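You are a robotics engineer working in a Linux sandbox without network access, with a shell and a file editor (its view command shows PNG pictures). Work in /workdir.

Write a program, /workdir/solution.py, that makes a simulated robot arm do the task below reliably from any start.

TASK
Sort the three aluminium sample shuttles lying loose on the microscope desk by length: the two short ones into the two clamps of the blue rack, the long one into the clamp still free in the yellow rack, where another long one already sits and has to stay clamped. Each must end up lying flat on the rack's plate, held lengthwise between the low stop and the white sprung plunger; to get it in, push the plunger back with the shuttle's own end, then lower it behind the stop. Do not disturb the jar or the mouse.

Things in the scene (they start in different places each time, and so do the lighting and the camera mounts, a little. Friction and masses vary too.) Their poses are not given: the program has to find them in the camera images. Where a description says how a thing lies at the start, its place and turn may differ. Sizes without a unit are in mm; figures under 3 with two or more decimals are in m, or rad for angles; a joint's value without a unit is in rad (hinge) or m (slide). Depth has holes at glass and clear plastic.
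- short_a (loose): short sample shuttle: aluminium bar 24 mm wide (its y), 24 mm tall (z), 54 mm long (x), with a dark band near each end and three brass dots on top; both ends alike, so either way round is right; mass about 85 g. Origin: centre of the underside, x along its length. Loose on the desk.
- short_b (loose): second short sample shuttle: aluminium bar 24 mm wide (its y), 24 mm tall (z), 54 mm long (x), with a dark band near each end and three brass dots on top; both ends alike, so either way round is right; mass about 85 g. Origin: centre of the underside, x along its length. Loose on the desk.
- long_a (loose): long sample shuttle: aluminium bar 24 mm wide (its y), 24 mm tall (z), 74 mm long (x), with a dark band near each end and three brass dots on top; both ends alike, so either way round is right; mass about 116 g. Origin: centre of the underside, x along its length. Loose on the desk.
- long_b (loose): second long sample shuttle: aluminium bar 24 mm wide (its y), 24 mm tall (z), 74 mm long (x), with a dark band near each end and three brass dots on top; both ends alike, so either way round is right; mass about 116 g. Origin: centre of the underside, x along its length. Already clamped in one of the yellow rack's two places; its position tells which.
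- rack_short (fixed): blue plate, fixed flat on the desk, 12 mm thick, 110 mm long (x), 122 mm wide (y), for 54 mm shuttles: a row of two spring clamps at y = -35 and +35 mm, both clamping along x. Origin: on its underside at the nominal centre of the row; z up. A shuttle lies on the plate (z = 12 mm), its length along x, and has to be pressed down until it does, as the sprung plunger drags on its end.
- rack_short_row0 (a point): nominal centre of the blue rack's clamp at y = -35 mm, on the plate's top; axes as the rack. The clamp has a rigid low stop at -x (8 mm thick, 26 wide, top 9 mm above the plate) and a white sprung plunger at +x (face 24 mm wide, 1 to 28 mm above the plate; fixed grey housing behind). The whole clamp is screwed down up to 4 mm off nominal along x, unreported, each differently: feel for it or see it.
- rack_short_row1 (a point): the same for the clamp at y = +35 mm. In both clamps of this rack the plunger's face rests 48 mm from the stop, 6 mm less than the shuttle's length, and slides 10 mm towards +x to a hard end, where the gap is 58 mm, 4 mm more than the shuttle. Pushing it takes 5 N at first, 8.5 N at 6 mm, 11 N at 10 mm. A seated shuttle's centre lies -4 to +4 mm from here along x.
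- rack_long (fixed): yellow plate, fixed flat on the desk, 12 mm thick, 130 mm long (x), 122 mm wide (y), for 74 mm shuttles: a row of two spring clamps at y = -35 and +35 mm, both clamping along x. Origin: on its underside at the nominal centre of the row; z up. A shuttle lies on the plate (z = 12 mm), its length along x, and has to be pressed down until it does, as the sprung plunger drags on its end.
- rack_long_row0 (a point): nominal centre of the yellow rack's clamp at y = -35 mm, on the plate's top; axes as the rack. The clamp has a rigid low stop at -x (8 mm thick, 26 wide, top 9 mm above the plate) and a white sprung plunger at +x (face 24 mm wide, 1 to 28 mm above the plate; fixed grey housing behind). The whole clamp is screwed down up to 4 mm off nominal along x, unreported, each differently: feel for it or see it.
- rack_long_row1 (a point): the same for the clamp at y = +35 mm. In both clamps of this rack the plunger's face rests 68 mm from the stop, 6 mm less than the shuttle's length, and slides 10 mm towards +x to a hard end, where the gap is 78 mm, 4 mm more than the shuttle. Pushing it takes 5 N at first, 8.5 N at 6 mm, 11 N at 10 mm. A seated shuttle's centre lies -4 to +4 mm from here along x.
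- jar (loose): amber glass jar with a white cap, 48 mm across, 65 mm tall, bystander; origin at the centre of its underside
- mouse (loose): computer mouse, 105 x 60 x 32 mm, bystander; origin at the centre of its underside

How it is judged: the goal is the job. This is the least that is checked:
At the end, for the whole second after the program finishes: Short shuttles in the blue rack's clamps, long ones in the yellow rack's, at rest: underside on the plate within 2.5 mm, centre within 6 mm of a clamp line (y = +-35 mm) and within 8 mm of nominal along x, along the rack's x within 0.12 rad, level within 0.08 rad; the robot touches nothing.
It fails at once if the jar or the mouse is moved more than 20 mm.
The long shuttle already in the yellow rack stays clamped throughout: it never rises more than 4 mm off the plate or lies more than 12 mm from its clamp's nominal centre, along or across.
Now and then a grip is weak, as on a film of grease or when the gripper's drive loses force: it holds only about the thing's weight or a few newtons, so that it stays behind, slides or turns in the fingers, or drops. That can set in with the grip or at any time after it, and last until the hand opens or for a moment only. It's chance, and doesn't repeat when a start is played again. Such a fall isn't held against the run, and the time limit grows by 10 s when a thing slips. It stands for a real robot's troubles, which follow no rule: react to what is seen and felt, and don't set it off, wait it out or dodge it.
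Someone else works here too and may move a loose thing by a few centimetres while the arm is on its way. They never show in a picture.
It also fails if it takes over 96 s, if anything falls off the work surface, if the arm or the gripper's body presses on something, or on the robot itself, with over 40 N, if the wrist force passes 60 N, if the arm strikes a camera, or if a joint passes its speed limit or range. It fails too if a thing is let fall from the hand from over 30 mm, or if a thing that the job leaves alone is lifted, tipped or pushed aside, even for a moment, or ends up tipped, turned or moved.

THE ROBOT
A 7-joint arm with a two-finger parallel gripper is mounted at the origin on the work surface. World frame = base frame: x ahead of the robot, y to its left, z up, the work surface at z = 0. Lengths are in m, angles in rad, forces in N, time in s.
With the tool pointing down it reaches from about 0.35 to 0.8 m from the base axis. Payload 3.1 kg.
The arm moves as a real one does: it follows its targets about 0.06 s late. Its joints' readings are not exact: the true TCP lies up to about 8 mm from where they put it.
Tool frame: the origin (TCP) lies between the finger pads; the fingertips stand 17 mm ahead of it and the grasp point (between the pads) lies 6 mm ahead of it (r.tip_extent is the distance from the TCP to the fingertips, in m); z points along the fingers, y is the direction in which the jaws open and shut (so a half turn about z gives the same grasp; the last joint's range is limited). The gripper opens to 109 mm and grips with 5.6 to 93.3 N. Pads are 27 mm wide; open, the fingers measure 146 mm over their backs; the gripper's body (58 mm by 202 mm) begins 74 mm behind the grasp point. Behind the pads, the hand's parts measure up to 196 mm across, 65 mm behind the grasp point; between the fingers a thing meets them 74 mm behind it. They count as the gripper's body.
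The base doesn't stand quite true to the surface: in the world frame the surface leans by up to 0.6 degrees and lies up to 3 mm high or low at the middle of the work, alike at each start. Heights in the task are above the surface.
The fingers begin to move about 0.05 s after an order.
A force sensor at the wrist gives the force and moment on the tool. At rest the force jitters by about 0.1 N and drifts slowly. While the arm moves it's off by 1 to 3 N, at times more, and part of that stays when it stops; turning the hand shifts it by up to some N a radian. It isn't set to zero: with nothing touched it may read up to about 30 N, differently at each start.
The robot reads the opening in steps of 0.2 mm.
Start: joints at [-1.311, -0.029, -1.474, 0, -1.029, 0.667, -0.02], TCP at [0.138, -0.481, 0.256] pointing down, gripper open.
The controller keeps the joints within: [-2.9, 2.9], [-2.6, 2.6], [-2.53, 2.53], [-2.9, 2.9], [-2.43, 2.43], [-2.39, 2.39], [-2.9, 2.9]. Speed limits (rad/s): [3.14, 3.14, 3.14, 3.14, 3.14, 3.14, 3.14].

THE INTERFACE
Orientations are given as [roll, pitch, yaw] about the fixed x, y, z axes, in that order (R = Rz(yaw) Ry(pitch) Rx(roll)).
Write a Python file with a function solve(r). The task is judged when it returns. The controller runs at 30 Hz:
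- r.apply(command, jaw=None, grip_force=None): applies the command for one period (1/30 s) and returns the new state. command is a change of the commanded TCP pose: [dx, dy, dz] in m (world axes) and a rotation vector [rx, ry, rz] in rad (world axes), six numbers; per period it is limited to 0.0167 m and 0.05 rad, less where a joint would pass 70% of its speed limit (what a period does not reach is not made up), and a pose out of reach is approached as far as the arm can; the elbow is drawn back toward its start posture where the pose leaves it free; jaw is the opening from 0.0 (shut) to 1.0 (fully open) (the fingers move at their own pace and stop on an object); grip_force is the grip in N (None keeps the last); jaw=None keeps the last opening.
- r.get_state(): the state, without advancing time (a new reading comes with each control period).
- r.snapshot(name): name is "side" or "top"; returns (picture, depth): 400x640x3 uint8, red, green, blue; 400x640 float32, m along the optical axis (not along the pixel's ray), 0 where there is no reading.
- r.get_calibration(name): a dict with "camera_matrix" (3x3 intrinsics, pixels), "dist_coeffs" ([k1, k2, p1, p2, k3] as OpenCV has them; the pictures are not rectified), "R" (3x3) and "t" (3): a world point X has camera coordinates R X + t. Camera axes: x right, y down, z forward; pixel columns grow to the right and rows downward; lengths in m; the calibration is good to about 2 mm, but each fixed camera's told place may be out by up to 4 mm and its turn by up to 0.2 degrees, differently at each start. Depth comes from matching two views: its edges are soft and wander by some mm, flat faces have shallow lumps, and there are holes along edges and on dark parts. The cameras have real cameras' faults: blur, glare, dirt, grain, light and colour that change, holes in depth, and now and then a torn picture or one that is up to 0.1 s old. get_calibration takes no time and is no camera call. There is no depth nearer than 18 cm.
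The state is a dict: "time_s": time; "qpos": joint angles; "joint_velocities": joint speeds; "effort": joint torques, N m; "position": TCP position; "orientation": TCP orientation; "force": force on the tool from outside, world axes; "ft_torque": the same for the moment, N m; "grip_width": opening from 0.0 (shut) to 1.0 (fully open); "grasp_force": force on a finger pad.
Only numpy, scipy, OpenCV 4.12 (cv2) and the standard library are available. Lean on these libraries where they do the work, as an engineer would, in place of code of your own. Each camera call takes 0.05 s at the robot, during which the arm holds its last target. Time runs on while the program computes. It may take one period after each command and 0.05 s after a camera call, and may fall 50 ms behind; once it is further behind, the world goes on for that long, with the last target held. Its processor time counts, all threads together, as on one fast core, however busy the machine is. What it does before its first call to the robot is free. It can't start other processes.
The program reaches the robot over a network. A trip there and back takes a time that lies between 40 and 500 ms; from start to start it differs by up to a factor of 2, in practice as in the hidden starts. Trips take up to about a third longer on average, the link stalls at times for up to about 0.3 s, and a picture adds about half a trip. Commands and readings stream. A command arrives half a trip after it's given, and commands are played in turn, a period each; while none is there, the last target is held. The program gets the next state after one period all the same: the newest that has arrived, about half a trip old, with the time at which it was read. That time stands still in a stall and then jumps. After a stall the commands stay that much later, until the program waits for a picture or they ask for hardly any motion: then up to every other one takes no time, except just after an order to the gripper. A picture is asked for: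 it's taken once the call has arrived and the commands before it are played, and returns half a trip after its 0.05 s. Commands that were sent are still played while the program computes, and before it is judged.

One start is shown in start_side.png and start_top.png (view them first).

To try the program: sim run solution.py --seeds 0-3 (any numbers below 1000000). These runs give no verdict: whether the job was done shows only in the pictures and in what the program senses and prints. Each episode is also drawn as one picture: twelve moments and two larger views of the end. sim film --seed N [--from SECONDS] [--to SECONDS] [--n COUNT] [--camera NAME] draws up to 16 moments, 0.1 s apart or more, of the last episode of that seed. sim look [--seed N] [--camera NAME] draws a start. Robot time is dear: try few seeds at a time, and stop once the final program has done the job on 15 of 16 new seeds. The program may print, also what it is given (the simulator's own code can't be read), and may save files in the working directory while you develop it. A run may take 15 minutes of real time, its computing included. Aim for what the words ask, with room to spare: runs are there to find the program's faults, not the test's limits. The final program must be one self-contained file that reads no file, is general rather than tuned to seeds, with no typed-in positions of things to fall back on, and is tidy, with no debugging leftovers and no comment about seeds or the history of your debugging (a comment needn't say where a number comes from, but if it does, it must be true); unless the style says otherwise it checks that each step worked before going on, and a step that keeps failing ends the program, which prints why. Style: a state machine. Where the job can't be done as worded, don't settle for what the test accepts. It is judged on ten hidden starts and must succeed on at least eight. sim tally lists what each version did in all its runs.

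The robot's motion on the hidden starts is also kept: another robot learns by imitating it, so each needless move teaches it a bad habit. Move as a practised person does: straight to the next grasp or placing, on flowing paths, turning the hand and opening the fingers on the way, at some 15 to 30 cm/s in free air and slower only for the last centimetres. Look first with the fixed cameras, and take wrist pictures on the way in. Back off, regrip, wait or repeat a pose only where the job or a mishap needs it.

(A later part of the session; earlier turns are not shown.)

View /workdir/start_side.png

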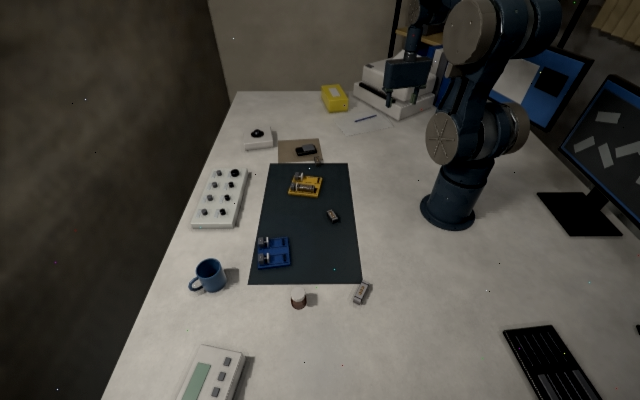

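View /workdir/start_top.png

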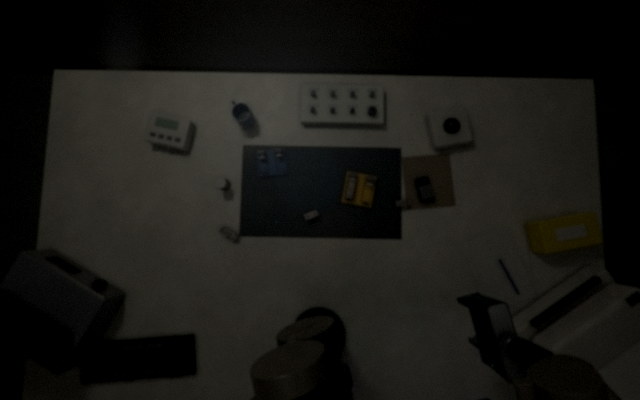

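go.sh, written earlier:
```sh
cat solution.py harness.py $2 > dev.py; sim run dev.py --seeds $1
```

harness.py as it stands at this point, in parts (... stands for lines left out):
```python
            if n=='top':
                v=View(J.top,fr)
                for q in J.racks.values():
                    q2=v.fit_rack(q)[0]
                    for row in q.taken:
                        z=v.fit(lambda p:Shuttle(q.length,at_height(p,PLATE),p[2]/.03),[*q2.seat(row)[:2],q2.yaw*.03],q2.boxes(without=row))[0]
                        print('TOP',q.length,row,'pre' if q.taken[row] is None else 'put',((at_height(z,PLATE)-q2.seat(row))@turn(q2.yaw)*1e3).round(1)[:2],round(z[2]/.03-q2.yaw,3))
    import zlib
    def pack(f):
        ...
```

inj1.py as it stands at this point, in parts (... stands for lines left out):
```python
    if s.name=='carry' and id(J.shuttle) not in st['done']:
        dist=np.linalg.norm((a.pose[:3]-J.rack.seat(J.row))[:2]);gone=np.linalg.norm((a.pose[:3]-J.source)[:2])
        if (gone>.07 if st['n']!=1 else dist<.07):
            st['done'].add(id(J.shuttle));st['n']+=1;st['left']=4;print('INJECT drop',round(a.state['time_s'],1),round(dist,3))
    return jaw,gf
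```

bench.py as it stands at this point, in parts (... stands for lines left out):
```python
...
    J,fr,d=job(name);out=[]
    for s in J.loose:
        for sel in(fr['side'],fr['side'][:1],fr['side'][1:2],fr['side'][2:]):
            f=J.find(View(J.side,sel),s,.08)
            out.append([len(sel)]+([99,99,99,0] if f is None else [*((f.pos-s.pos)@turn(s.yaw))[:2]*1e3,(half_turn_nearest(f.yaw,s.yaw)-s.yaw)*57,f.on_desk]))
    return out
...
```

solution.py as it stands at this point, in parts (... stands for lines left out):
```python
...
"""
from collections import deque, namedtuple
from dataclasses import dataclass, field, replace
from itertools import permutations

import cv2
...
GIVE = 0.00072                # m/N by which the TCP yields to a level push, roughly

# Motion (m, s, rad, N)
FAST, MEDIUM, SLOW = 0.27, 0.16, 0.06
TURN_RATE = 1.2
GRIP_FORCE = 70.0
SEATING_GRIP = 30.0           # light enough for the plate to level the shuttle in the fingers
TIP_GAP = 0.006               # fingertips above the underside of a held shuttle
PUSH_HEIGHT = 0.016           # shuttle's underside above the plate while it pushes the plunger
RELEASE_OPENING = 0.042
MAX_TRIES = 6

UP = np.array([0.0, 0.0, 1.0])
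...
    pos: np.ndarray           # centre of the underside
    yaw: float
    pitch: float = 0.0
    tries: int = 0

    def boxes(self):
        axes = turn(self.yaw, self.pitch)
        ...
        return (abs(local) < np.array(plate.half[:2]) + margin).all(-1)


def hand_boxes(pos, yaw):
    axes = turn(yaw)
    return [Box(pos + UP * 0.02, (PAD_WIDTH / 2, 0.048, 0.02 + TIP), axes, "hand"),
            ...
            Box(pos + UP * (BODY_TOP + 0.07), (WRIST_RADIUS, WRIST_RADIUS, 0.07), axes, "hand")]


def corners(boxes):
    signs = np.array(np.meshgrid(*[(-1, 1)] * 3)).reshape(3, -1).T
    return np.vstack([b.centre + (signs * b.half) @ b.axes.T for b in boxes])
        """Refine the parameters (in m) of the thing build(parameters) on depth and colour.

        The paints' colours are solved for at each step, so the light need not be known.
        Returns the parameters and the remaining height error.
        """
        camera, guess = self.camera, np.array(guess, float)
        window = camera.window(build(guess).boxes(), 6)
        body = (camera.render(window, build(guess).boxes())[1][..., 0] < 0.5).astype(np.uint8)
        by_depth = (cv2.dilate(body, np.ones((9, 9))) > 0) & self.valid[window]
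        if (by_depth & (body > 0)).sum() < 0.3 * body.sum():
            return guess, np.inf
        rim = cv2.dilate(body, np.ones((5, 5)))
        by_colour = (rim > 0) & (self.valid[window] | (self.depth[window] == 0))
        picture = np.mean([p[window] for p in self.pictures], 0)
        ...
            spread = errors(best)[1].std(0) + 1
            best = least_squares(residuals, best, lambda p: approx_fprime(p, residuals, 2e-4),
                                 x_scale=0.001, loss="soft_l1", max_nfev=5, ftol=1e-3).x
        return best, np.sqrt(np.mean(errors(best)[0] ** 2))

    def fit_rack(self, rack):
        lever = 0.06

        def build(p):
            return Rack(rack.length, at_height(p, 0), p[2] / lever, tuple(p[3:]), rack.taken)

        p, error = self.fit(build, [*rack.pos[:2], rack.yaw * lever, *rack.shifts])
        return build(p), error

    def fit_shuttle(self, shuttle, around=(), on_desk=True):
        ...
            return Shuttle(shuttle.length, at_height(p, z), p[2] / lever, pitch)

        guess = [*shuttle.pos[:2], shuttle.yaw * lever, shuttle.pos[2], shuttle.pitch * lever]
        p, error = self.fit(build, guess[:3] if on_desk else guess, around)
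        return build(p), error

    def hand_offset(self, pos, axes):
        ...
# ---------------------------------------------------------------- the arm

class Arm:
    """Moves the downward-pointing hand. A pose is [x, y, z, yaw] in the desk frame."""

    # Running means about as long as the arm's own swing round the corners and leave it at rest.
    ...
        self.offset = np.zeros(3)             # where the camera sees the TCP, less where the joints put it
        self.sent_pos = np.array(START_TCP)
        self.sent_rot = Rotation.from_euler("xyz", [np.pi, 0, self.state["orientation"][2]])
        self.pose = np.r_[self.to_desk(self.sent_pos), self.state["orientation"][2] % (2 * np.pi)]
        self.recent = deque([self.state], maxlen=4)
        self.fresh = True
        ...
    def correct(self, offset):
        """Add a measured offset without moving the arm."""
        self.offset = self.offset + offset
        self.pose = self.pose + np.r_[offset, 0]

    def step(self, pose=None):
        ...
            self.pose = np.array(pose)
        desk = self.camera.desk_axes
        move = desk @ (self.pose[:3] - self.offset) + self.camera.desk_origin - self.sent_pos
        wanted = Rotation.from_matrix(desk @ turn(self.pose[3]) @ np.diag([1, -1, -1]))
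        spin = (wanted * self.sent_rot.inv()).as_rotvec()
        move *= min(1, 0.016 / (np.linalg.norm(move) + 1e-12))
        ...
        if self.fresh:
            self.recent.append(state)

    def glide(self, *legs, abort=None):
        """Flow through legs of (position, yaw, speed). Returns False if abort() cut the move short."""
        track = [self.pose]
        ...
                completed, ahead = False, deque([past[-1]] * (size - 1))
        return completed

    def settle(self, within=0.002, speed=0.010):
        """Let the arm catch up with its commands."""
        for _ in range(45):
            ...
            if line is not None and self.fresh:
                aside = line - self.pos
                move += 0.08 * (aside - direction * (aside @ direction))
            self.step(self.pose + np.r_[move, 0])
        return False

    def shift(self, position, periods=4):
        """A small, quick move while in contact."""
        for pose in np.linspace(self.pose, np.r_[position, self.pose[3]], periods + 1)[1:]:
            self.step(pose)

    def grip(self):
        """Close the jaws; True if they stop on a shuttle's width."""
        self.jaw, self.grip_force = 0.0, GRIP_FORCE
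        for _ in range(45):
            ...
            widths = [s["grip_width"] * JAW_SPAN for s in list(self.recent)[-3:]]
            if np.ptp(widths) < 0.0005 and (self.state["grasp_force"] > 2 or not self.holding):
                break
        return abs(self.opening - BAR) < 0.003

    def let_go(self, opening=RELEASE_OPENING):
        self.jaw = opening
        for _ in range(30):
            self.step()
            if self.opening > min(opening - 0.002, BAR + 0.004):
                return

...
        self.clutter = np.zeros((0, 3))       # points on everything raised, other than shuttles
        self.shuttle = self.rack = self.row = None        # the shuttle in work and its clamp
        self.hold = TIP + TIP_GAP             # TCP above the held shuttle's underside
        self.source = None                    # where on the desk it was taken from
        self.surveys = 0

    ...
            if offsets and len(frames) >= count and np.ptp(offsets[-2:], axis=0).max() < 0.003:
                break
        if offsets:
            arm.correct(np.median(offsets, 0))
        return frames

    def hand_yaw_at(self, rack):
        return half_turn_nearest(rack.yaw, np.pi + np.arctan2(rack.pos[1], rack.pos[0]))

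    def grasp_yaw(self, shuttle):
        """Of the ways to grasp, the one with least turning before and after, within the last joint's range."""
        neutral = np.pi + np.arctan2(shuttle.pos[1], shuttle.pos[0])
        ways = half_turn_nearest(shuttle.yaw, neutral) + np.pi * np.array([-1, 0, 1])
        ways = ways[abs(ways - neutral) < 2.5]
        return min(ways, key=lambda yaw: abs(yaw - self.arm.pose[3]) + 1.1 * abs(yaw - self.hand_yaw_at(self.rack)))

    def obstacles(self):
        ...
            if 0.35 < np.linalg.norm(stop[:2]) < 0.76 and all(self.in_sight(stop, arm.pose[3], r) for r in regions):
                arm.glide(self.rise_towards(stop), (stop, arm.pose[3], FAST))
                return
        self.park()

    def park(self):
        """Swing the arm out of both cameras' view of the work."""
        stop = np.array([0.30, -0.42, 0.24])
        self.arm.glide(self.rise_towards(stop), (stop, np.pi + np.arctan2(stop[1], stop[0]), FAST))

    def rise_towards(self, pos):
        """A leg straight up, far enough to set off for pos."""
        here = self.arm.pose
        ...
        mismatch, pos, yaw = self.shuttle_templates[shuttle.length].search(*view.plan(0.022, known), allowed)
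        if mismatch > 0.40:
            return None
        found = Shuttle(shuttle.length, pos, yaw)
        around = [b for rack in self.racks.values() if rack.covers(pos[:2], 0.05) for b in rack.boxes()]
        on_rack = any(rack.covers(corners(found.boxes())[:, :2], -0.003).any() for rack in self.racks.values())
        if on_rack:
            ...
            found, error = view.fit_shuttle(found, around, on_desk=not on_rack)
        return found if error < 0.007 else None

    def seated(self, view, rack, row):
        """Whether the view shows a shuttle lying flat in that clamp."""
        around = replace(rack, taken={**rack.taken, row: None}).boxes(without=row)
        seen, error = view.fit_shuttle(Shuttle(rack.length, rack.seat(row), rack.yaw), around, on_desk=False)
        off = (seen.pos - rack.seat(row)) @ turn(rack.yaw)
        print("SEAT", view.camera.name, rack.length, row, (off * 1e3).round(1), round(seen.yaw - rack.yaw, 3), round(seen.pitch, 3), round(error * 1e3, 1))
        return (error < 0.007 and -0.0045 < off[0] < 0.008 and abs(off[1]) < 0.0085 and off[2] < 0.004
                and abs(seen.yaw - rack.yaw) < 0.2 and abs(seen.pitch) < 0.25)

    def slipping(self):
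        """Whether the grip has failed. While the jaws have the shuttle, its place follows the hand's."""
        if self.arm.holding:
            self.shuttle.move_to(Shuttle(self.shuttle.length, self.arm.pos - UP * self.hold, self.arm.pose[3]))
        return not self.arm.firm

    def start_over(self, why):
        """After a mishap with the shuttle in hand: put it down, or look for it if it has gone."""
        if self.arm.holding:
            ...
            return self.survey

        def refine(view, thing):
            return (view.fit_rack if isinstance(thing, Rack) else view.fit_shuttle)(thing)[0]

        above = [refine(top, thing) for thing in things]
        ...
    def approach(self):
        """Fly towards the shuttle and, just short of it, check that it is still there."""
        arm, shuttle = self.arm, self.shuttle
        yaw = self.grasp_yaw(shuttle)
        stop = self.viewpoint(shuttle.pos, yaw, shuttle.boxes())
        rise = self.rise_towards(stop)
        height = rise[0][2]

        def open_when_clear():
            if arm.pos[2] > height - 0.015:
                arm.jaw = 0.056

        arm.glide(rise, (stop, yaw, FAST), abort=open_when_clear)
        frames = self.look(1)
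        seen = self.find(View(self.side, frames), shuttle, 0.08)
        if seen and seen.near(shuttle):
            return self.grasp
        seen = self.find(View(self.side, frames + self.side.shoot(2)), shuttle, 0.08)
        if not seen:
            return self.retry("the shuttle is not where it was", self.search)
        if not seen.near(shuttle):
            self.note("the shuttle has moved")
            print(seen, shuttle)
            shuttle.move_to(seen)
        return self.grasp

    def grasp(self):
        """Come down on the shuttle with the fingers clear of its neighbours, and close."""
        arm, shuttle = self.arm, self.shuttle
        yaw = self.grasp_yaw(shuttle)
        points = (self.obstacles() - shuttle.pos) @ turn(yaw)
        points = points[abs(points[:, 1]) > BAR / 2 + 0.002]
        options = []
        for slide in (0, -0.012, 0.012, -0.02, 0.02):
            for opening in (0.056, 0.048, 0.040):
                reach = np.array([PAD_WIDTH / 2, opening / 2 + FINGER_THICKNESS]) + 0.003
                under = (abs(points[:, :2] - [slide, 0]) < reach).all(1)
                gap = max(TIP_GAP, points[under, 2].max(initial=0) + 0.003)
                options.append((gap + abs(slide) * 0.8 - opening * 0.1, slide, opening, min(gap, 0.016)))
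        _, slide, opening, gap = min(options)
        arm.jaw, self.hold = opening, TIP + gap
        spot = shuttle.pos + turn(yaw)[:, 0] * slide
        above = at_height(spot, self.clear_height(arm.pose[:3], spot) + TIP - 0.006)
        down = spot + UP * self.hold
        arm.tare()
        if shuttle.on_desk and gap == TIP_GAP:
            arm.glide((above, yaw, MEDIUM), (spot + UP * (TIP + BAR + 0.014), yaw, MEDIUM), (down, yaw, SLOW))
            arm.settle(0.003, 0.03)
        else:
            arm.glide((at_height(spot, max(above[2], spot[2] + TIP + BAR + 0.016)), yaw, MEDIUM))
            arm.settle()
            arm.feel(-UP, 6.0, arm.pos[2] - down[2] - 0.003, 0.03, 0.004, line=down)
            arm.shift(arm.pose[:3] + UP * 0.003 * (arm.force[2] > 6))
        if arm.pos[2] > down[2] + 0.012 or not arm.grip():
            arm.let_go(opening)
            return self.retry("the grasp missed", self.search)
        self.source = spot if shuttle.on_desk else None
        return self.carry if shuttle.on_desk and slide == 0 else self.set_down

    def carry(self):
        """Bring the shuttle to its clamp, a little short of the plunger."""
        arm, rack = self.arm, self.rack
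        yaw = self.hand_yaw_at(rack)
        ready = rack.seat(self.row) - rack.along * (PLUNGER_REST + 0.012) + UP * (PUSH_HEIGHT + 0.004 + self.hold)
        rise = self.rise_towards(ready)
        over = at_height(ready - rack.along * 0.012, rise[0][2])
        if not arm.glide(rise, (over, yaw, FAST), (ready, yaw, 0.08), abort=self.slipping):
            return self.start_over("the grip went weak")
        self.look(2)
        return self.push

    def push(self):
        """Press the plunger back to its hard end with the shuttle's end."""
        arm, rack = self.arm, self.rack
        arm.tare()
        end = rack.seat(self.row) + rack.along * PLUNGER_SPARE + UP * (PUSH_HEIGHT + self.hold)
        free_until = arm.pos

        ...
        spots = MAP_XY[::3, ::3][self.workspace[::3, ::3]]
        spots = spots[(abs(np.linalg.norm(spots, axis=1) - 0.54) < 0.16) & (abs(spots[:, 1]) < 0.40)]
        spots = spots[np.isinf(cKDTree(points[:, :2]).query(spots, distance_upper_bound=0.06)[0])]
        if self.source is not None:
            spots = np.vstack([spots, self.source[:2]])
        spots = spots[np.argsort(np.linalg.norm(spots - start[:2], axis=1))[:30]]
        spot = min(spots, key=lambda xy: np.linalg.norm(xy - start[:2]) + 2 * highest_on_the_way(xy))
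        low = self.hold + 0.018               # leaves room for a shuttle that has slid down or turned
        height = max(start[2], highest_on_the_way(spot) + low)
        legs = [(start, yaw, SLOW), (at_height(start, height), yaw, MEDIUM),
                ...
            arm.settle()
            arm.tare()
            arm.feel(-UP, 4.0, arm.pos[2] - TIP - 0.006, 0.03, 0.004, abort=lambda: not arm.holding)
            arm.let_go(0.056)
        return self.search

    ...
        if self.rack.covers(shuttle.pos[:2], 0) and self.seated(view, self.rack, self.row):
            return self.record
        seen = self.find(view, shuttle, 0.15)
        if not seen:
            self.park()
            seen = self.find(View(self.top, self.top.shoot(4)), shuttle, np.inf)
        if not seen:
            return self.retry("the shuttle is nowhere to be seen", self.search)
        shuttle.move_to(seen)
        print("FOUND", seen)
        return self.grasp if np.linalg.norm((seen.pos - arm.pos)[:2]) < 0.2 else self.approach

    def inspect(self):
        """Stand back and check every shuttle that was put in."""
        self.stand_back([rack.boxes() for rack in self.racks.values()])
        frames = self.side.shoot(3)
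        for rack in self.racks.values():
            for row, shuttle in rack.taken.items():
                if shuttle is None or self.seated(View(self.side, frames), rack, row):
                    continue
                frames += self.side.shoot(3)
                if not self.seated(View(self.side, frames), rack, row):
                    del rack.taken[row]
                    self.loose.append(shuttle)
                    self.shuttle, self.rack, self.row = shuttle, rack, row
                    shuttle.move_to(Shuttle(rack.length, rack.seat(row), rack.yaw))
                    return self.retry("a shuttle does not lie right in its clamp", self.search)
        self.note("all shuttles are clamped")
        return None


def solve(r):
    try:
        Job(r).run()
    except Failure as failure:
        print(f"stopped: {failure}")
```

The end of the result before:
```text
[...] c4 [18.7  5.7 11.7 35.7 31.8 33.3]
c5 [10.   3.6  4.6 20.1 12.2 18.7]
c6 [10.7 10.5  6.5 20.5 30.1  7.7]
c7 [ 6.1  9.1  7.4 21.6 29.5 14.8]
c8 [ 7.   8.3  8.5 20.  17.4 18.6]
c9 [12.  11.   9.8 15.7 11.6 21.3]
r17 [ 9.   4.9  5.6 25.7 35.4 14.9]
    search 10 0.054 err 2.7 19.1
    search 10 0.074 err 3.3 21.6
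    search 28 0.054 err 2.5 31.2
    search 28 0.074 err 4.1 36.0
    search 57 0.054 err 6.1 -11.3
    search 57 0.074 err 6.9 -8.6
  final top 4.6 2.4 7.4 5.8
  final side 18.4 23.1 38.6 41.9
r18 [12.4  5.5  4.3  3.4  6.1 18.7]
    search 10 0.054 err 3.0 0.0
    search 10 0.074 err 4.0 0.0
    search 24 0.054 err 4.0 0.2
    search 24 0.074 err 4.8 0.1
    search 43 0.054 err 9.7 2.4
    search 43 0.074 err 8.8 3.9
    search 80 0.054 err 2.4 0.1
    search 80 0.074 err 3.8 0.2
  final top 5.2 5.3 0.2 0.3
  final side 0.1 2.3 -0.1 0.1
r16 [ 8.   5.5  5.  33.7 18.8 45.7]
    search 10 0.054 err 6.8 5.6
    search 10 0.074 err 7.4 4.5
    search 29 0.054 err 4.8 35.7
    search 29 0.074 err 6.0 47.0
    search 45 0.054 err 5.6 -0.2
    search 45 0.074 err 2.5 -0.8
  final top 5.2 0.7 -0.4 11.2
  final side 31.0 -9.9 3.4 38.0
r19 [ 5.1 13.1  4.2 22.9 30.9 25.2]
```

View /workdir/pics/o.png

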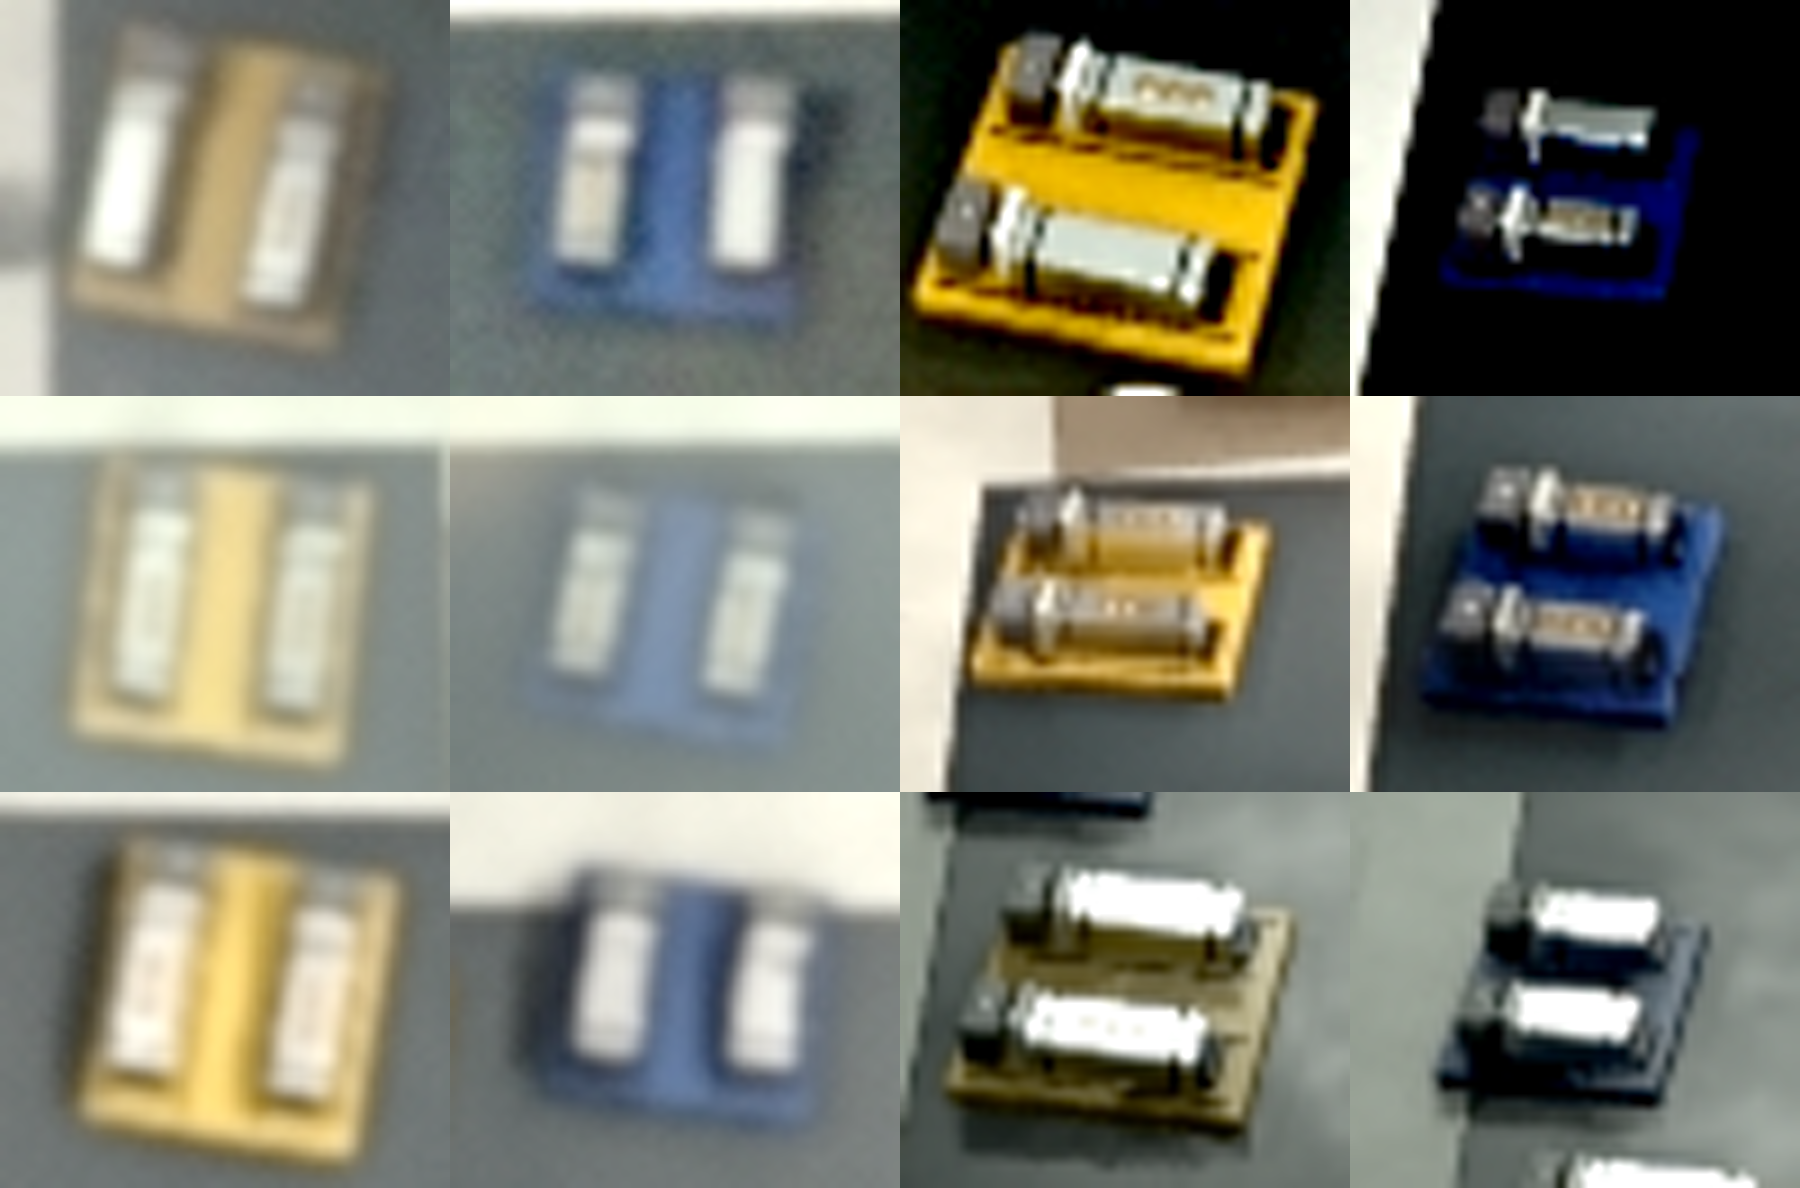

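```bash
cd /workdir; python3 - <<'E'
s=open('solution.py').read()
def rep(a,b):
    global s
    assert a in s,a
    s=s.replace(a,b)
def between(a,b,new):
    global s
    i=s.index(a);j=s.index(b,i);s=s[:i]+new+s[j:]
rep("FAST, MEDIUM, SLOW = 0.27, 0.16, 0.06","FAST, MEDIUM, SLOW = 0.27, 0.18, 0.06")
rep("RELEASE_OPENING = 0.042\n","OPEN_TO_GRASP, OPEN_TO_RELEASE = 0.056, 0.042\nROLL_TILT = 0.56              # the hand leans from -ROLL_TILT to +ROLL_TILT to tip a shuttle over\n")
s=s.replace("RELEASE_OPENING","OPEN_TO_RELEASE").replace("arm.jaw = 0.056","arm.jaw = OPEN_TO_GRASP").replace("let_go(0.056)","let_go(OPEN_TO_GRASP)")
rep("    tries: int = 0\n","""    upright: bool | None = True               # dots on top; None after a fall
    roll_back: np.ndarray | None = None       # the way to tip it if the fall turned it over
    tries: int = 0
    missed: list = field(default_factory=list)    # places along it at which a grasp failed
""")
between("def hand_boxes(","def corners",'''def hand_boxes(pos, yaw, tilt=0.0, opening=OPEN_TO_GRASP):
    """The span of the fingers, the body and the wrist."""
    axes = turn(yaw, tilt)
    parts = [(-TIP, BODY_BOTTOM, (PAD_WIDTH / 2, opening / 2 + FINGER_THICKNESS)),
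             (BODY_BOTTOM, BODY_TOP, BODY_HALF), (BODY_TOP, BODY_TOP + 0.14, (WRIST_RADIUS, WRIST_RADIUS))]
    return [Box(pos + axes[:, 2] * (low + high) / 2, (*half, (high - low) / 2), axes, "hand")
            for low, high, half in parts]


''')
# --- arm
rep('"""Moves the downward-pointing hand. A pose is [x, y, z, yaw] in the desk frame."""','"""Moves the hand. A pose is [x, y, z, yaw, tilt about the jaws\' axis] in the desk frame."""')
rep("% (2 * np.pi)]","% (2 * np.pi), 0]")
rep("np.r_[offset, 0]","np.r_[offset, 0, 0]");rep("np.r_[move, 0]","np.r_[move, 0, 0]")
rep("turn(self.pose[3]) @ np.diag","turn(*self.pose[3:]) @ np.diag")
rep("np.r_[position, self.pose[3]]","np.r_[position, self.pose[3:]]")
between("    def glide(","    def settle(",'''    def glide(self, *legs, abort=None, bump=None):
        """Flow through legs of (position, yaw, speed[, tilt]). Returns False if the move was cut short.

        On abort() the hand slows to a halt; on bump() it gives way upwards at once.
        """
        track = [self.pose]
        for position, yaw, speed, *tilt in legs:
            start, end = track[-1], np.r_[position, yaw, tilt or 0]
            seconds = max(np.linalg.norm((end - start)[:3]) / speed, np.linalg.norm((end - start)[3:]) / TURN_RATE)
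            track += list(np.linspace(start, end, round(seconds / PERIOD + 0.49) + 1)[1:])
        size = len(self.SMOOTHING)
        ahead, past = deque(track[1:] + track[-1:] * (size - 1)), deque([self.pose] * size, maxlen=size)
        completed = True
        while ahead:
            past.append(ahead.popleft())
            self.step(self.SMOOTHING @ np.array(past))
            if bump and bump():
                self.shift(self.pos + UP * 0.002, 1)
                return False
            if completed and abort and abort():
                completed, ahead = False, deque([past[-1]] * (size - 1))
        return completed

''')
rep('''    def grip(self):
        """Close the jaws; True if they stop on a shuttle's width."""''','''    def grip(self, width):
        """Close the jaws; True if they stop at that width."""''')
rep("abs(self.opening - BAR) < 0.003","abs(self.opening - width) < 0.003")
rep('''        self.jaw = opening
        for _ in range(30):
            self.step()
            if self.opening > min(opening - 0.002, BAR + 0.004):''','''        self.jaw, clear = opening, min(opening - 0.002, self.opening + 0.004)
        for _ in range(30):
            self.step()
            if self.opening > clear:''')
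# --- job
rep("            arm.correct(np.median(offsets, 0))\n","            arm.correct(np.median(offsets, 0) * [0.6 if arm.offset.any() else 1, 1, 1])     # x is seen least well\n")
rep("def grasp_yaw(self, shuttle):","def grasp_yaw(self, shuttle, by_ends=False):")
rep("half_turn_nearest(shuttle.yaw, neutral)","half_turn_nearest(shuttle.yaw + by_ends * np.pi / 2, neutral)")
rep('''        return min(ways, key=lambda yaw: abs(yaw - self.arm.pose[3]) + 1.1 * abs(yaw - self.hand_yaw_at(self.rack)))''',
'''        after = neutral if by_ends else self.hand_yaw_at(self.rack)
        return min(ways, key=lambda yaw: abs(yaw - self.arm.pose[3]) + 1.1 * abs(yaw - after))''')
rep('''                return
        self.park()
''','''                return
        self.swing_aside()
''')
between("    def park(","    def rise_towards",'''    def swing_aside(self, point=None):
        """Swing the arm out of both cameras' view of the point, or of all the work."""
        furthest = np.arctan2(START_TCP[1], START_TCP[0])
        bearing = furthest if point is None else max(furthest, np.arctan2(point[1], point[0]) - 0.8)
        stop = turn(bearing) @ [0.48, 0, 0.16 if bearing > -0.9 else START_TCP[2]]
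        self.arm.glide(self.rise_towards(stop), (stop, np.clip(self.arm.pose[3], bearing + 1.6, bearing + 4.7), FAST))

    def room_to_roll(self, pos, yaw, points):
        """Whether the hand can lean both ways over a shuttle lying there, among the obstacle points."""
        for tilt in (-ROLL_TILT, ROLL_TILT):
            up = turn(yaw + np.pi / 2, tilt)[:, 2]
            if not 0.30 < np.linalg.norm((pos + 0.35 * up)[:2]) < 0.76:
                return False
            for box in hand_boxes(at_height(pos, BAR / 2) + TIP * up, yaw + np.pi / 2, tilt, JAW_SPAN)[:2]:
                if (abs((points - box.centre) @ box.axes) < np.add(box.half, 0.008)).all(1).any():
                    return False
        return True

''')
between("        found = Shuttle(shuttle.length, pos, yaw)\n","    def seated(",'''        guess = Shuttle(shuttle.length, pos, yaw)
        around = [b for rack in self.racks.values() if rack.covers(pos[:2], 0.05) for b in rack.boxes()]
        on_rack = any(rack.covers(corners(guess.boxes())[:, :2], -0.003).any() for rack in self.racks.values())

        def refine(start, on_desk):
            for _ in range(2):
                start = view.fit_shuttle(start, around, on_desk)
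            return start

        found = refine(guess, True)
        if found.near(shuttle) and not on_rack:
            return found
        fits = [found] + [refine(replace(guess, yaw=other), True) for other in (yaw - 0.5, yaw + 0.5)]
        if np.linalg.norm((pos - shuttle.pos)[:2]) < 0.02:
            fits.append(refine(replace(shuttle, pos=at_height(shuttle.pos, 0), pitch=0), True))
        if on_rack:
            sight = view.camera.eye - pos
            raised = refine(replace(guess, pos=pos + sight * PLATE / sight[2]), False)
            fits += [raised] if raised.pos[2] > 0.004 else []
        window = view.camera.window(guess.boxes(), 6)
        errors = [view.height_error(window, fit.boxes() + around) for fit in fits]
        return fits[np.argmin(errors)] if min(errors) < 0.9 * view.height_error(window, around) else None

''')
# fit returns only parameters
rep("        Returns the parameters and the remaining height error.\n","")
rep("            return guess, np.inf\n","            return guess\n")
rep("        return best, np.sqrt(np.mean(errors(best)[0] ** 2))\n",'''        return best

    def height_error(self, window, boxes):
        """Root mean square of the heights in a window that the boxes do not explain."""
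        model = cv2.GaussianBlur(self.camera.render(window, boxes)[0], (0, 0), 1.3) if boxes else 0
        return np.sqrt(np.mean(np.where(self.valid[window], self.height[window] - model, 0) ** 2))
''')
rep('''        p, error = self.fit(build, [*rack.pos[:2], rack.yaw * lever, *rack.shifts])
        return build(p), error''','''        return build(self.fit(build, [*rack.pos[:2], rack.yaw * lever, *rack.shifts]))''')
rep('''        p, error = self.fit(build, guess[:3] if on_desk else guess, around)
        return build(p), error''','''        return build(self.fit(build, guess[:3] if on_desk else guess, around))''')
rep("view.fit_shuttle)(thing)[0]","view.fit_shuttle)(thing)")
rep("        seen, error = view.fit_shuttle(","        seen = view.fit_shuttle(")
rep("        off = (seen.pos - rack.seat","""        window = view.camera.window(seen.boxes(), 1)
        error = view.height_error(window, seen.boxes() + around) / (view.height_error(window, around) + 1e-9)
        off = (seen.pos - rack.seat""")
rep("round(error * 1e3, 1)","round(error, 2)");rep("return (error < 0.007 and -0.0045","return (error < 0.7 and -0.0045")
rep('''        yaw = self.grasp_yaw(shuttle)
        stop =''','''        yaw = self.grasp_yaw(shuttle, by_ends=self.take() == self.roll)
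        stop =''')
rep('''seen.near(shuttle):
            return self.grasp''','''seen.near(shuttle):
            return self.take()''')
rep('''            shuttle.move_to(seen)
        return self.grasp
''','''            shuttle.move_to(seen)
        return self.take()
''')
rep("    def slipping(self):",'''    def take(self):
        """The state that lays hands on the shuttle."""
        shuttle = self.shuttle
        if shuttle.upright is False and self.room_to_roll(shuttle.pos, shuttle.yaw, self.obstacles()):
            return self.roll
        return self.grasp

    def slipping(self):''')
between("        for slide in (0, -0.012","    def carry(",'''        for slide in np.linspace(-1, 1, 7) * (shuttle.length / 2 - 0.007):
            for opening in (OPEN_TO_GRASP, 0.048, 0.040):
                reach = np.array([PAD_WIDTH / 2, opening / 2 + FINGER_THICKNESS]) + 0.004
                under = (abs(points[:, :2] - [slide, 0]) < reach).all(1)
                gap = max(TIP_GAP, points[under, 2].max(initial=0) + 0.003)
                cost = gap + 0.5 * abs(slide) - 0.1 * opening + 0.004 * (abs(slide) > 0.007)
                options.append((cost + 0.02 * shuttle.missed.count(slide), slide, opening, min(gap, 0.016)))
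        _, slide, opening, gap = min(options)
        arm.jaw, self.hold = opening, TIP + gap
        spot = shuttle.pos + turn(yaw)[:, 0] * slide
        above = at_height(spot, max(self.clear_height(arm.pose[:3], spot) - 0.006, spot[2] + BAR + 0.012) + TIP)
        down = spot + UP * self.hold
        arm.tare()
        if shuttle.on_desk and gap == TIP_GAP:
            arrived = arm.glide((above, yaw, MEDIUM), (spot + UP * (TIP + BAR + 0.012), yaw, MEDIUM),
                                (spot + UP * (TIP + BAR - 0.008), yaw, 0.04), (down, yaw, SLOW), bump=self.bumped)
            arm.settle(0.003, 0.03)
        else:
            arm.glide((above + UP * 0.006, yaw, MEDIUM))
            arm.settle()
            if arm.feel(-UP, 6.0, arm.pos[2] - down[2] - 0.003, 0.035, 0.005, line=down):
                arm.shift(arm.pos + UP * 0.002)
            arrived = arm.pos[2] < spot[2] + TIP + BAR - 0.006
        if not arrived or not arm.grip(BAR):
            shuttle.missed += [] if shuttle.on_desk else [slide]
            arm.let_go(opening)
            return self.retry("the grasp missed", self.search)
        self.source = shuttle.pos if shuttle.on_desk else None
        self.ahead = -slide * np.sign(np.cos(self.hand_yaw_at(self.rack) - self.rack.yaw))
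        return self.carry if shuttle.on_desk and shuttle.upright and abs(slide) < 0.011 else self.set_down

''')
rep("        self.source = None   ","        self.ahead = 0.0                      # its centre ahead of the TCP, along the rack\n        self.source = None   ")
rep("(PLUNGER_REST + 0.012) + UP * (PUSH_HEIGHT + 0.004 + self.hold)\n","(PLUNGER_REST + 0.012 + self.ahead)\n        ready += UP * (PUSH_HEIGHT + 0.004 + self.hold)\n")
rep("rack.along * PLUNGER_SPARE + UP","rack.along * (PLUNGER_SPARE - self.ahead) + UP")
rep("    def start_over(",'''    def bumped(self):
        return self.arm.pos[2] < TIP + BAR + 0.015 and self.arm.force[2] > 7

    def start_over(''')
between("        if self.source is not None:\n            spots","        low = self.hold",'''        if self.source is not None and self.shuttle.upright:
            spots = np.vstack([spots, self.source[:2]])
        spots = spots[np.argsort(np.linalg.norm(spots - start[:2], axis=1))]
        if not self.shuttle.upright:
            roomy = (xy for xy in spots[::2] if self.room_to_roll(at_height(xy, 0), yaw, points[::2]))
            spots = list(islice(roomy, 3)) or spots
        spot = min(spots[:30], key=lambda xy: np.linalg.norm(xy - start[:2]) + 2 * highest_on_the_way(xy))
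''')
rep("import permutations","import islice, permutations")
rep('''            arm.let_go(OPEN_TO_GRASP)
        return self.search
''','''            self.source = at_height(spot, 0) if arm.holding else None
            arm.let_go(OPEN_TO_GRASP)
        return self.search
''')
between("        if not seen:\n            self.park()","    def inspect(",'''        if not seen:
            self.swing_aside()
            view = View(self.top, self.top.shoot(4))
            seen = self.find(view, shuttle, np.inf)
        if not seen:
            return self.retry("the shuttle is nowhere to be seen", self.search)
        print("FOUND", seen.pos, seen.yaw, view.brass(seen))
        if self.source is None or np.linalg.norm(seen.pos - self.source) > 0.015:
            shuttle.upright = None
            if shuttle.roll_back is None:
                origin = self.rack.pos if self.source is None else self.source
                shuttle.roll_back = at_height(origin - seen.pos, 0)
        shuttle.move_to(seen)
        if shuttle.on_desk and shuttle.upright is None:
            if view.brass(shuttle) < 0.12:
                return self.check_upright
            shuttle.upright = True
        return self.take() if np.linalg.norm((shuttle.pos - arm.pos)[:2]) < 0.2 else self.approach

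    def check_upright(self):
        """Look from above for the brass dots."""
        shuttle = self.shuttle
        self.swing_aside(shuttle.pos)
        view = View(self.top, self.top.shoot(4))
        seen = self.find(view, shuttle, 0.06)
        if not seen:
            return self.retry("the shuttle is not where it was", self.search)
        if not seen.near(shuttle):
            shuttle.move_to(seen)
        shuttle.upright = bool(view.brass(seen) > 0.022)
        print("BRASS", view.brass(seen))
        return self.approach if shuttle.upright else self.retry("the shuttle is not upright", self.approach)

    def roll(self):
        """Take the shuttle by its ends, lean it past its edge and let it tip onto the next face."""
        arm, shuttle = self.arm, self.shuttle
        yaw = self.grasp_yaw(shuttle, by_ends=True)
        tilt = np.copysign(ROLL_TILT, turn(yaw)[:, 0] @ shuttle.roll_back)
        shuttle.roll_back = turn(yaw)[:, 0] * np.sign(tilt)

        def leg(height, lean, speed):
            return at_height(shuttle.pos, height) + TIP * turn(yaw, lean)[:, 2], yaw, speed, lean

        arm.jaw = opening = min(JAW_SPAN, shuttle.length + 0.04)
        above = max(self.clear_height(arm.pose[:3], shuttle.pos), BAR + 0.03)
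        arm.glide(leg(above, -tilt, MEDIUM), leg(BAR + 0.016, -tilt, MEDIUM))
        arm.tare()
        if arm.glide(leg(BAR / 2 + 0.001, -tilt, 0.04), bump=self.bumped) and arm.grip(shuttle.length):
            arm.glide(leg(BAR, -tilt / 2, SLOW), leg(BAR, tilt / 2, SLOW), leg(0.021, tilt, SLOW))
            arm.settle()
            arm.tare()
            arm.feel(-UP, 3.0, 0.007, 0.02, 0.003)
        arm.let_go(opening)
        arm.glide(leg(BAR + 0.016, arm.pose[4], MEDIUM), leg(above + 0.02, 0, MEDIUM))
        return self.check_upright

''')
open('solution.py','w').write(s)
h=open('harness.py').read()
h=h.replace("v.fit_rack(q)[0]","v.fit_rack(q)").replace("q2.boxes(without=row))[0]","q2.boxes(without=row))").replace("round(z[2]/.03-q2.yaw,3))","round(z[2]/.03-q2.yaw,3),'brass',round(100*v.brass(Shuttle(q.length,at_height(z,PLATE),z[2]/.03)),1))")
open('harness.py','w').write(h)
E
OMP_NUM_THREADS=1 python3 bench.py; sed -i 's/f=J.find(View(J.side,sel),s,.08)/s0=s.pos;s.pos=s0+[.02,.02,0];f=J.find(View(J.side,sel),s,.08);s.pos=s0/' bench.py;  OMP_NUM_THREADS=1 python3 bench.py
cat > inj1.py <<'E'

def HOOK(s,jaw,gf):
    J=s.job;a=J.arm;st=s.__dict__.setdefault('inj',dict(n=0,left=0,done=set()))
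    if st['left']>0:
        st['left']-=1;return .3,gf
    if s.name=='carry' and id(J.shuttle) not in st['done'] and st['n']<2 and a.state['time_s']<40:
        dist=np.linalg.norm((a.pose[:3]-J.rack.seat(J.row))[:2]);gone=np.linalg.norm((a.pose[:3]-J.source)[:2])
        if gone>.07:
            st['done'].add(id(J.shuttle));st['n']+=1;st['left']=4;print('INJECT drop',round(a.state['time_s'],1),round(dist,3))
    return jaw,gf
E
bash go.sh 10-13 inj1.py
```

```text
3 42 median [0.6 0.5 1.1 1. ] p90 [2.1 1.3 3.9 1. ]
[[ -1.8   0.6 -12.7   1. ]]
1 126 median [0.6 0.5 1.3 1. ] p90 [2.  1.4 4.4 1. ]
[[ -1.8  -0.1 -12.9   1. ]]
3 42 median [0.7 0.4 1.3 1. ] p90 [1.9 1.3 5.5 1. ]
[[ -1.8  -0.4 -12.5   1. ]
 [ -1.7   0.6 -12.6   1. ]]
1 126 median [0.6 0.5 1.4 1. ] p90 [2.  1.3 4.6 1. ]
[[ -1.8   0.8 -12.9   1. ]
 [-16.1   1.8  40.2   1. ]]
seed 10: ran (102.77 s, 3.52 s of it while the program computed)
  peaks (forces smoothed over 0.04 s; joint_speed as a share of its limit): {'wrist_N': 26.79, 'joint_speed': 0.7}
  printed:
    INJECT drop 7.4 0.296
      8.5 s  the shuttle slipped out
    FOUND [ 0.46406099 -0.14925185  0.        ] 0.26402639114711 0.05513360356746002
    BRASS 0.0008024263663023558
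     14.0 s  the shuttle is not upright
    BRASS -0.0014765816963505202
     27.4 s  the shuttle is not upright
    BRASS 0.00022789621013342672
     40.1 s  the shuttle is not upright
     43.2 s  the shuttle has moved
    Shuttle(length=0.054, pos=array([ 0.45469356, -0.13619311,  0.        ]), yaw=np.float64(0.24812844926526795), pitch=0, upright=True, roll_back=None, tries=0, missed=[]) Shuttle(length=0.054, pos=array([ 0.45891118, -0.14556554,  0.        ]), yaw=np.float64(0.25140265016021635), pitch=0, upright=False, roll_back=array([ 0.24876276, -0.96856445,  0.        ]), tries=4, missed=[])
    FOUND [ 0.45835656 -0.13459098  0.        ] 3.307230614915621 0.04413200401534413
    BRASS 0.05809082297800307
     72.8 s  a 54 mm shuttle is clamped
     83.3 s  a 54 mm shuttle is clamped
     94.5 s  a 74 mm shuttle is clamped
    SEAT side 0.074 0 [-0.2  3.8 -0.4] 0.054 0.007 0.39
    SEAT side 0.054 0 [-1.9  2.4  2.1] -0.08 0.115 0.35
    SEAT side 0.054 1 [ 2.2  1.3 -0.9] 0.021 -0.063 0.42
     96.3 s  all shuttles are clamped
     survey@0.0 choose@1.4 approach@1.4 grasp@4.0(yaw 0.37) carry@6.5 search@8.5 check_upright@10.4 approach@14.0 roll@16.5 check_upright@24.3 approach@27.4 roll@30.1 check_upright@37.3 approach@40.1 grasp@43.2(yaw 0.25) set_down@46.3 search@48.7 roll@50.9 check_upright@59.4 approach@62.2 grasp@64.6(yaw 0.17) carry@66.9 push@69.5[10.8 -0.4 14.5] lower@70.8[6.3 0.5 1.6] release@72.7 record@72.8
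     choose@72.8 approach@72.8 grasp@75.0(yaw 0.38) carry@77.2 push@79.8[ 7.2 -0.9 14.4] lower@81.0[ 2.7  0.7 -1.8] release@83.1 record@83.3
     choose@83.3 approach@83.3 grasp@85.4(yaw -0.45) carry@87.6 push@91.2[ 3.7  1.  14.8] lower@92.2[-0.5 -0.5  1.5] release@94.2 record@94.5
     choose@94.5 inspect@94.5
    END 96.3167
    TOP 0.074 1 pre [ 0.2 -1.2] -0.001 brass 8.3
    TOP 0.074 0 put [ 0.6 -1.3] -0.01 brass 8.4
    TOP 0.054 0 put [-0.7  0.3] 0.021 brass 8.9
    TOP 0.054 1 put [1.5 2.3] 0.011 brass 11.5
    saved 22
seed 11: ran (92.17 s, 2.7 s of it while the program computed)
  peaks (forces smoothed over 0.04 s; joint_speed as a share of its limit): {'wrist_N': 23.34, 'joint_speed': 0.5}
  printed:
    INJECT drop 7.3 0.382
      8.2 s  the shuttle slipped out
    FOUND [ 0.44877085 -0.27094416  0.        ] 1.7700353918469875 0.2171555707039808
     20.6 s  a 54 mm shuttle is clamped
    INJECT drop 26.7 0.053
     27.6 s  the shuttle slipped out
    FOUND [0.56875588 0.06779359 0.        ] 0.7911156062667437 0.035882680068243744
    BRASS 0.003026088843971247
     33.1 s  the shuttle is not upright
    BRASS 0.0032945877022184317
     46.5 s  the shuttle is not upright
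    BRASS 0.050371580757543756
     69.9 s  the shuttle could not be felt in its seat
    SEAT side 0.054 1 [0.3 2.4 0.7] 0.021 -0.011 0.35
     72.3 s  a 54 mm shuttle is clamped
     83.5 s  a 74 mm shuttle is clamped
    SEAT side 0.074 0 [-1.7  4.8  2.2] 0.104 -0.052 0.36
    SEAT side 0.054 0 [0.4 2.7 2.4] 0.053 -0.054 0.28
    SEAT side 0.054 1 [0.7 3.6 2.4] 0.037 -0.035 0.34
     85.5 s  all shuttles are clamped
     survey@0.0 choose@1.7 approach@1.7 grasp@4.3(yaw -1.60) carry@6.4 search@8.2 grasp@10.5(yaw -1.37) carry@13.5 push@16.8[12.1 -0.4 14.3] lower@18.2[7.7 0.5 1.6] release@20.4 record@20.6
     choose@20.6 approach@20.6 grasp@23.0(yaw 0.79) carry@25.4 search@27.6 check_upright@30.0 approach@33.1 roll@35.8 check_upright@43.1 approach@46.5 roll@49.0 check_upright@56.3 approach@59.4 grasp@62.0(yaw 0.79) carry@64.3 push@67.1[ 8.6 -0.8 14.3] lower@68.4[15.6  1.8 -1.4] search@69.9 record@72.3
     choose@72.3 approach@72.3 grasp@74.5(yaw 1.02) carry@76.8 push@79.7[ 8.5  1.2 13.4] lower@81.0[ 4.1 -0.6 -0.7] release@83.2 record@83.5
     choose@83.5 inspect@83.5
    END 85.5417
    TOP 0.074 1 pre [-0.   0.7] -0.002 brass 2.0
    TOP 0.074 0 put [0.4 1.2] 0.001 brass 4.9
    TOP 0.054 0 put [3.1 0.8] -0.002 brass 7.0
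    TOP 0.054 1 put [2.9 1.2] 0.021 brass 5.8
    saved 21
seed 12: ran (106.63 s, 3.85 s of it while the program computed)
  peaks (forces smoothed over 0.04 s; joint_speed as a share of its limit): {'wrist_N': 23.42, 'joint_speed': 0.51}
  printed:
    INJECT drop 8.1 0.175
      9.0 s  the shuttle slipped out
    FOUND [ 0.537131   -0.18817593  0.        ] 1.6876582227354002 0.00015698479665302947
    BRASS 0.011065767210197657
     14.6 s  the shuttle is not upright
    BRASS 0.008225286702463495
     27.8 s  the shuttle is not upright
     31.5 s  the shuttle has moved
    Shuttle(length=0.054, pos=array([ 0.53876947, -0.18171307,  0.        ]), yaw=np.float64(1.6412982767725646), pitch=0, upright=True, roll_back=None, tries=0, missed=[]) Shuttle(length=0.054, pos=array([ 0.537131  , -0.18817593,  0.        ]), yaw=np.float64(1.6876582227354002), pitch=0, upright=False, roll_back=array([-0.99317942, -0.11659609, -0.        ]), tries=3, missed=[])
    BRASS 0.013567311066843337
     42.3 s  the shuttle is not upright
     45.7 s  the shuttle has moved
    Shuttle(length=0.054, pos=array([ 0.53924674, -0.1757277 ,  0.        ]), yaw=np.float64(1.6240001603989864), pitch=0, upright=True, roll_back=None, tries=0, missed=[]) Shuttle(length=0.054, pos=array([ 0.53876947, -0.18171307,  0.        ]), yaw=np.float64(1.6412982767725646), pitch=0, upright=False, roll_back=array([-0.99751577, -0.07044356, -0.        ]), tries=4, missed=[])
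    BRASS 0.08353272033763155
     60.1 s  the shuttle has moved
    Shuttle(length=0.054, pos=array([ 0.5381933 , -0.16856709,  0.        ]), yaw=np.float64(1.6313435313929394), pitch=0, upright=True, roll_back=None, tries=0, missed=[]) Shuttle(length=0.054, pos=array([ 0.53924674, -0.1757277 ,  0.        ]), yaw=np.float64(1.6240001603989864), pitch=0, upright=True, roll_back=array([-0.99858501, -0.05317874, -0.        ]), tries=4, missed=[])
     68.6 s  a 54 mm shuttle is clamped
     74.6 s  the shuttle slipped out
    FOUND [0.47027044 0.02460995 0.        ] 0.662058026789322 0.07356685734727107
     85.4 s  a 74 mm shuttle is clamped
     97.1 s  a 54 mm shuttle is clamped
    SEAT side 0.074 1 [-1.7  0.4 -0.9] -0.004 -0.021 0.38
    SEAT side 0.054 0 [ 1.8 -0.  -0.3] -0.009 -0.057 0.41
    SEAT side 0.054 1 [ 0.3  0.2 -0.5] 0.011 -0.006 0.44
     99.5 s  all shuttles are clamped
     survey@0.0 choose@1.7 approach@1.7 grasp@4.7(yaw -2.17) carry@6.8 search@9.0 check_upright@11.3 approach@14.6 roll@17.3 check_upright@24.6 approach@27.8 roll@31.5 check_upright@39.1 approach@42.3 roll@45.7 check_upright@53.3 approach@56.5 grasp@60.1(yaw -1.51) carry@62.3 push@65.5[ 6.3  0.4 14.3] lower@66.7[ 1.8 -0.1  3.3] release@68.4 record@68.6
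     choose@68.6 approach@68.6 grasp@71.3(yaw 0.69) carry@73.7 search@74.6 grasp@76.8(yaw 0.66) carry@79.3 push@82.0[ 2.9 -0.7 14.2] lower@83.1[-1.3  0.8  0.3] release@85.1 record@85.4
     choose@85.4 approach@85.4 grasp@87.9(yaw -1.22) carry@90.1 push@93.7[ 8.8 -0.3 14.2] lower@95.0[ 4.8 -0.1 -0.5] release@96.9 record@97.1
     choose@97.1 inspect@97.1
    END 99.5333
    TOP 0.074 0 pre [0.3 0.2] -0.013 brass 4.9
    TOP 0.074 1 put [1.8 5.1] 0.013 brass 4.2
    TOP 0.054 0 put [ 1.2 -1. ] -0.016 brass 8.4
    TOP 0.054 1 put [-0.9  1.4] -0.02 brass 9.2
    saved 23
seed 13: ran (39.92 s, 2.23 s of it while the program computed)
  peaks (forces smoothed over 0.04 s; joint_speed as a share of its limit): {'wrist_N': 7.69, 'joint_speed': 0.38}; upsets: ['short_a was moved 32 mm at 3.8 s']
  printed:
      5.6 s  the shuttle has moved
    Shuttle(length=0.054, pos=array([ 0.52656212, -0.1219492 ,  0.        ]), yaw=np.float64(0.9922210059908843), pitch=0, upright=True, roll_back=None, tries=0, missed=[]) Shuttle(length=0.054, pos=array([ 0.44873317, -0.09147085,  0.        ]), yaw=np.float64(2.7668836291716428), pitch=0.0, upright=True, roll_back=None, tries=0, missed=[])
    INJECT drop 10.0 0.064
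     11.0 s  the shuttle slipped out
    FOUND [ 0.57550999 -0.13073566  0.        ] 1.075369737339742 0.5477263722168543
     16.7 s  the grasp missed
    FOUND [ 0.57560526 -0.13057018  0.        ] 1.1037236706875717 0.6083472401629277
     22.3 s  the grasp missed
    FOUND [ 0.57604012 -0.1294006   0.        ] 1.0742299306167387 0.5852976378294769
     27.8 s  the grasp missed
    FOUND [ 0.57574826 -0.1304394   0.        ] 1.0908501051563642 0.5996881216254273
     33.0 s  the grasp missed
    FOUND [ 0.5755707  -0.13050791  0.        ] 1.0988605414121533 0.6035889203513144
     38.0 s  the grasp missed
    STOPPED the grasp missed, after 6 tries at this shuttle
     survey@0.0 choose@1.9 approach@1.9 grasp@5.6(yaw 0.99) carry@8.7 search@11.0 grasp@13.3(yaw 1.08) search@16.7 grasp@19.2(yaw 1.10) search@22.3 grasp@24.9(yaw 1.07) search@27.8 grasp@30.2(yaw 1.09) search@33.0 grasp@35.3
    END 38.0167
    saved 20
seed 10 drawn, picture: /workdir/pics/film_35_10.png
seed 11 drawn, picture: /workdir/pics/film_35_11.png
seed 12 drawn, picture: /workdir/pics/film_35_12.png
seed 13 drawn, picture: /workdir/pics/film_35_13.png
4 run
```

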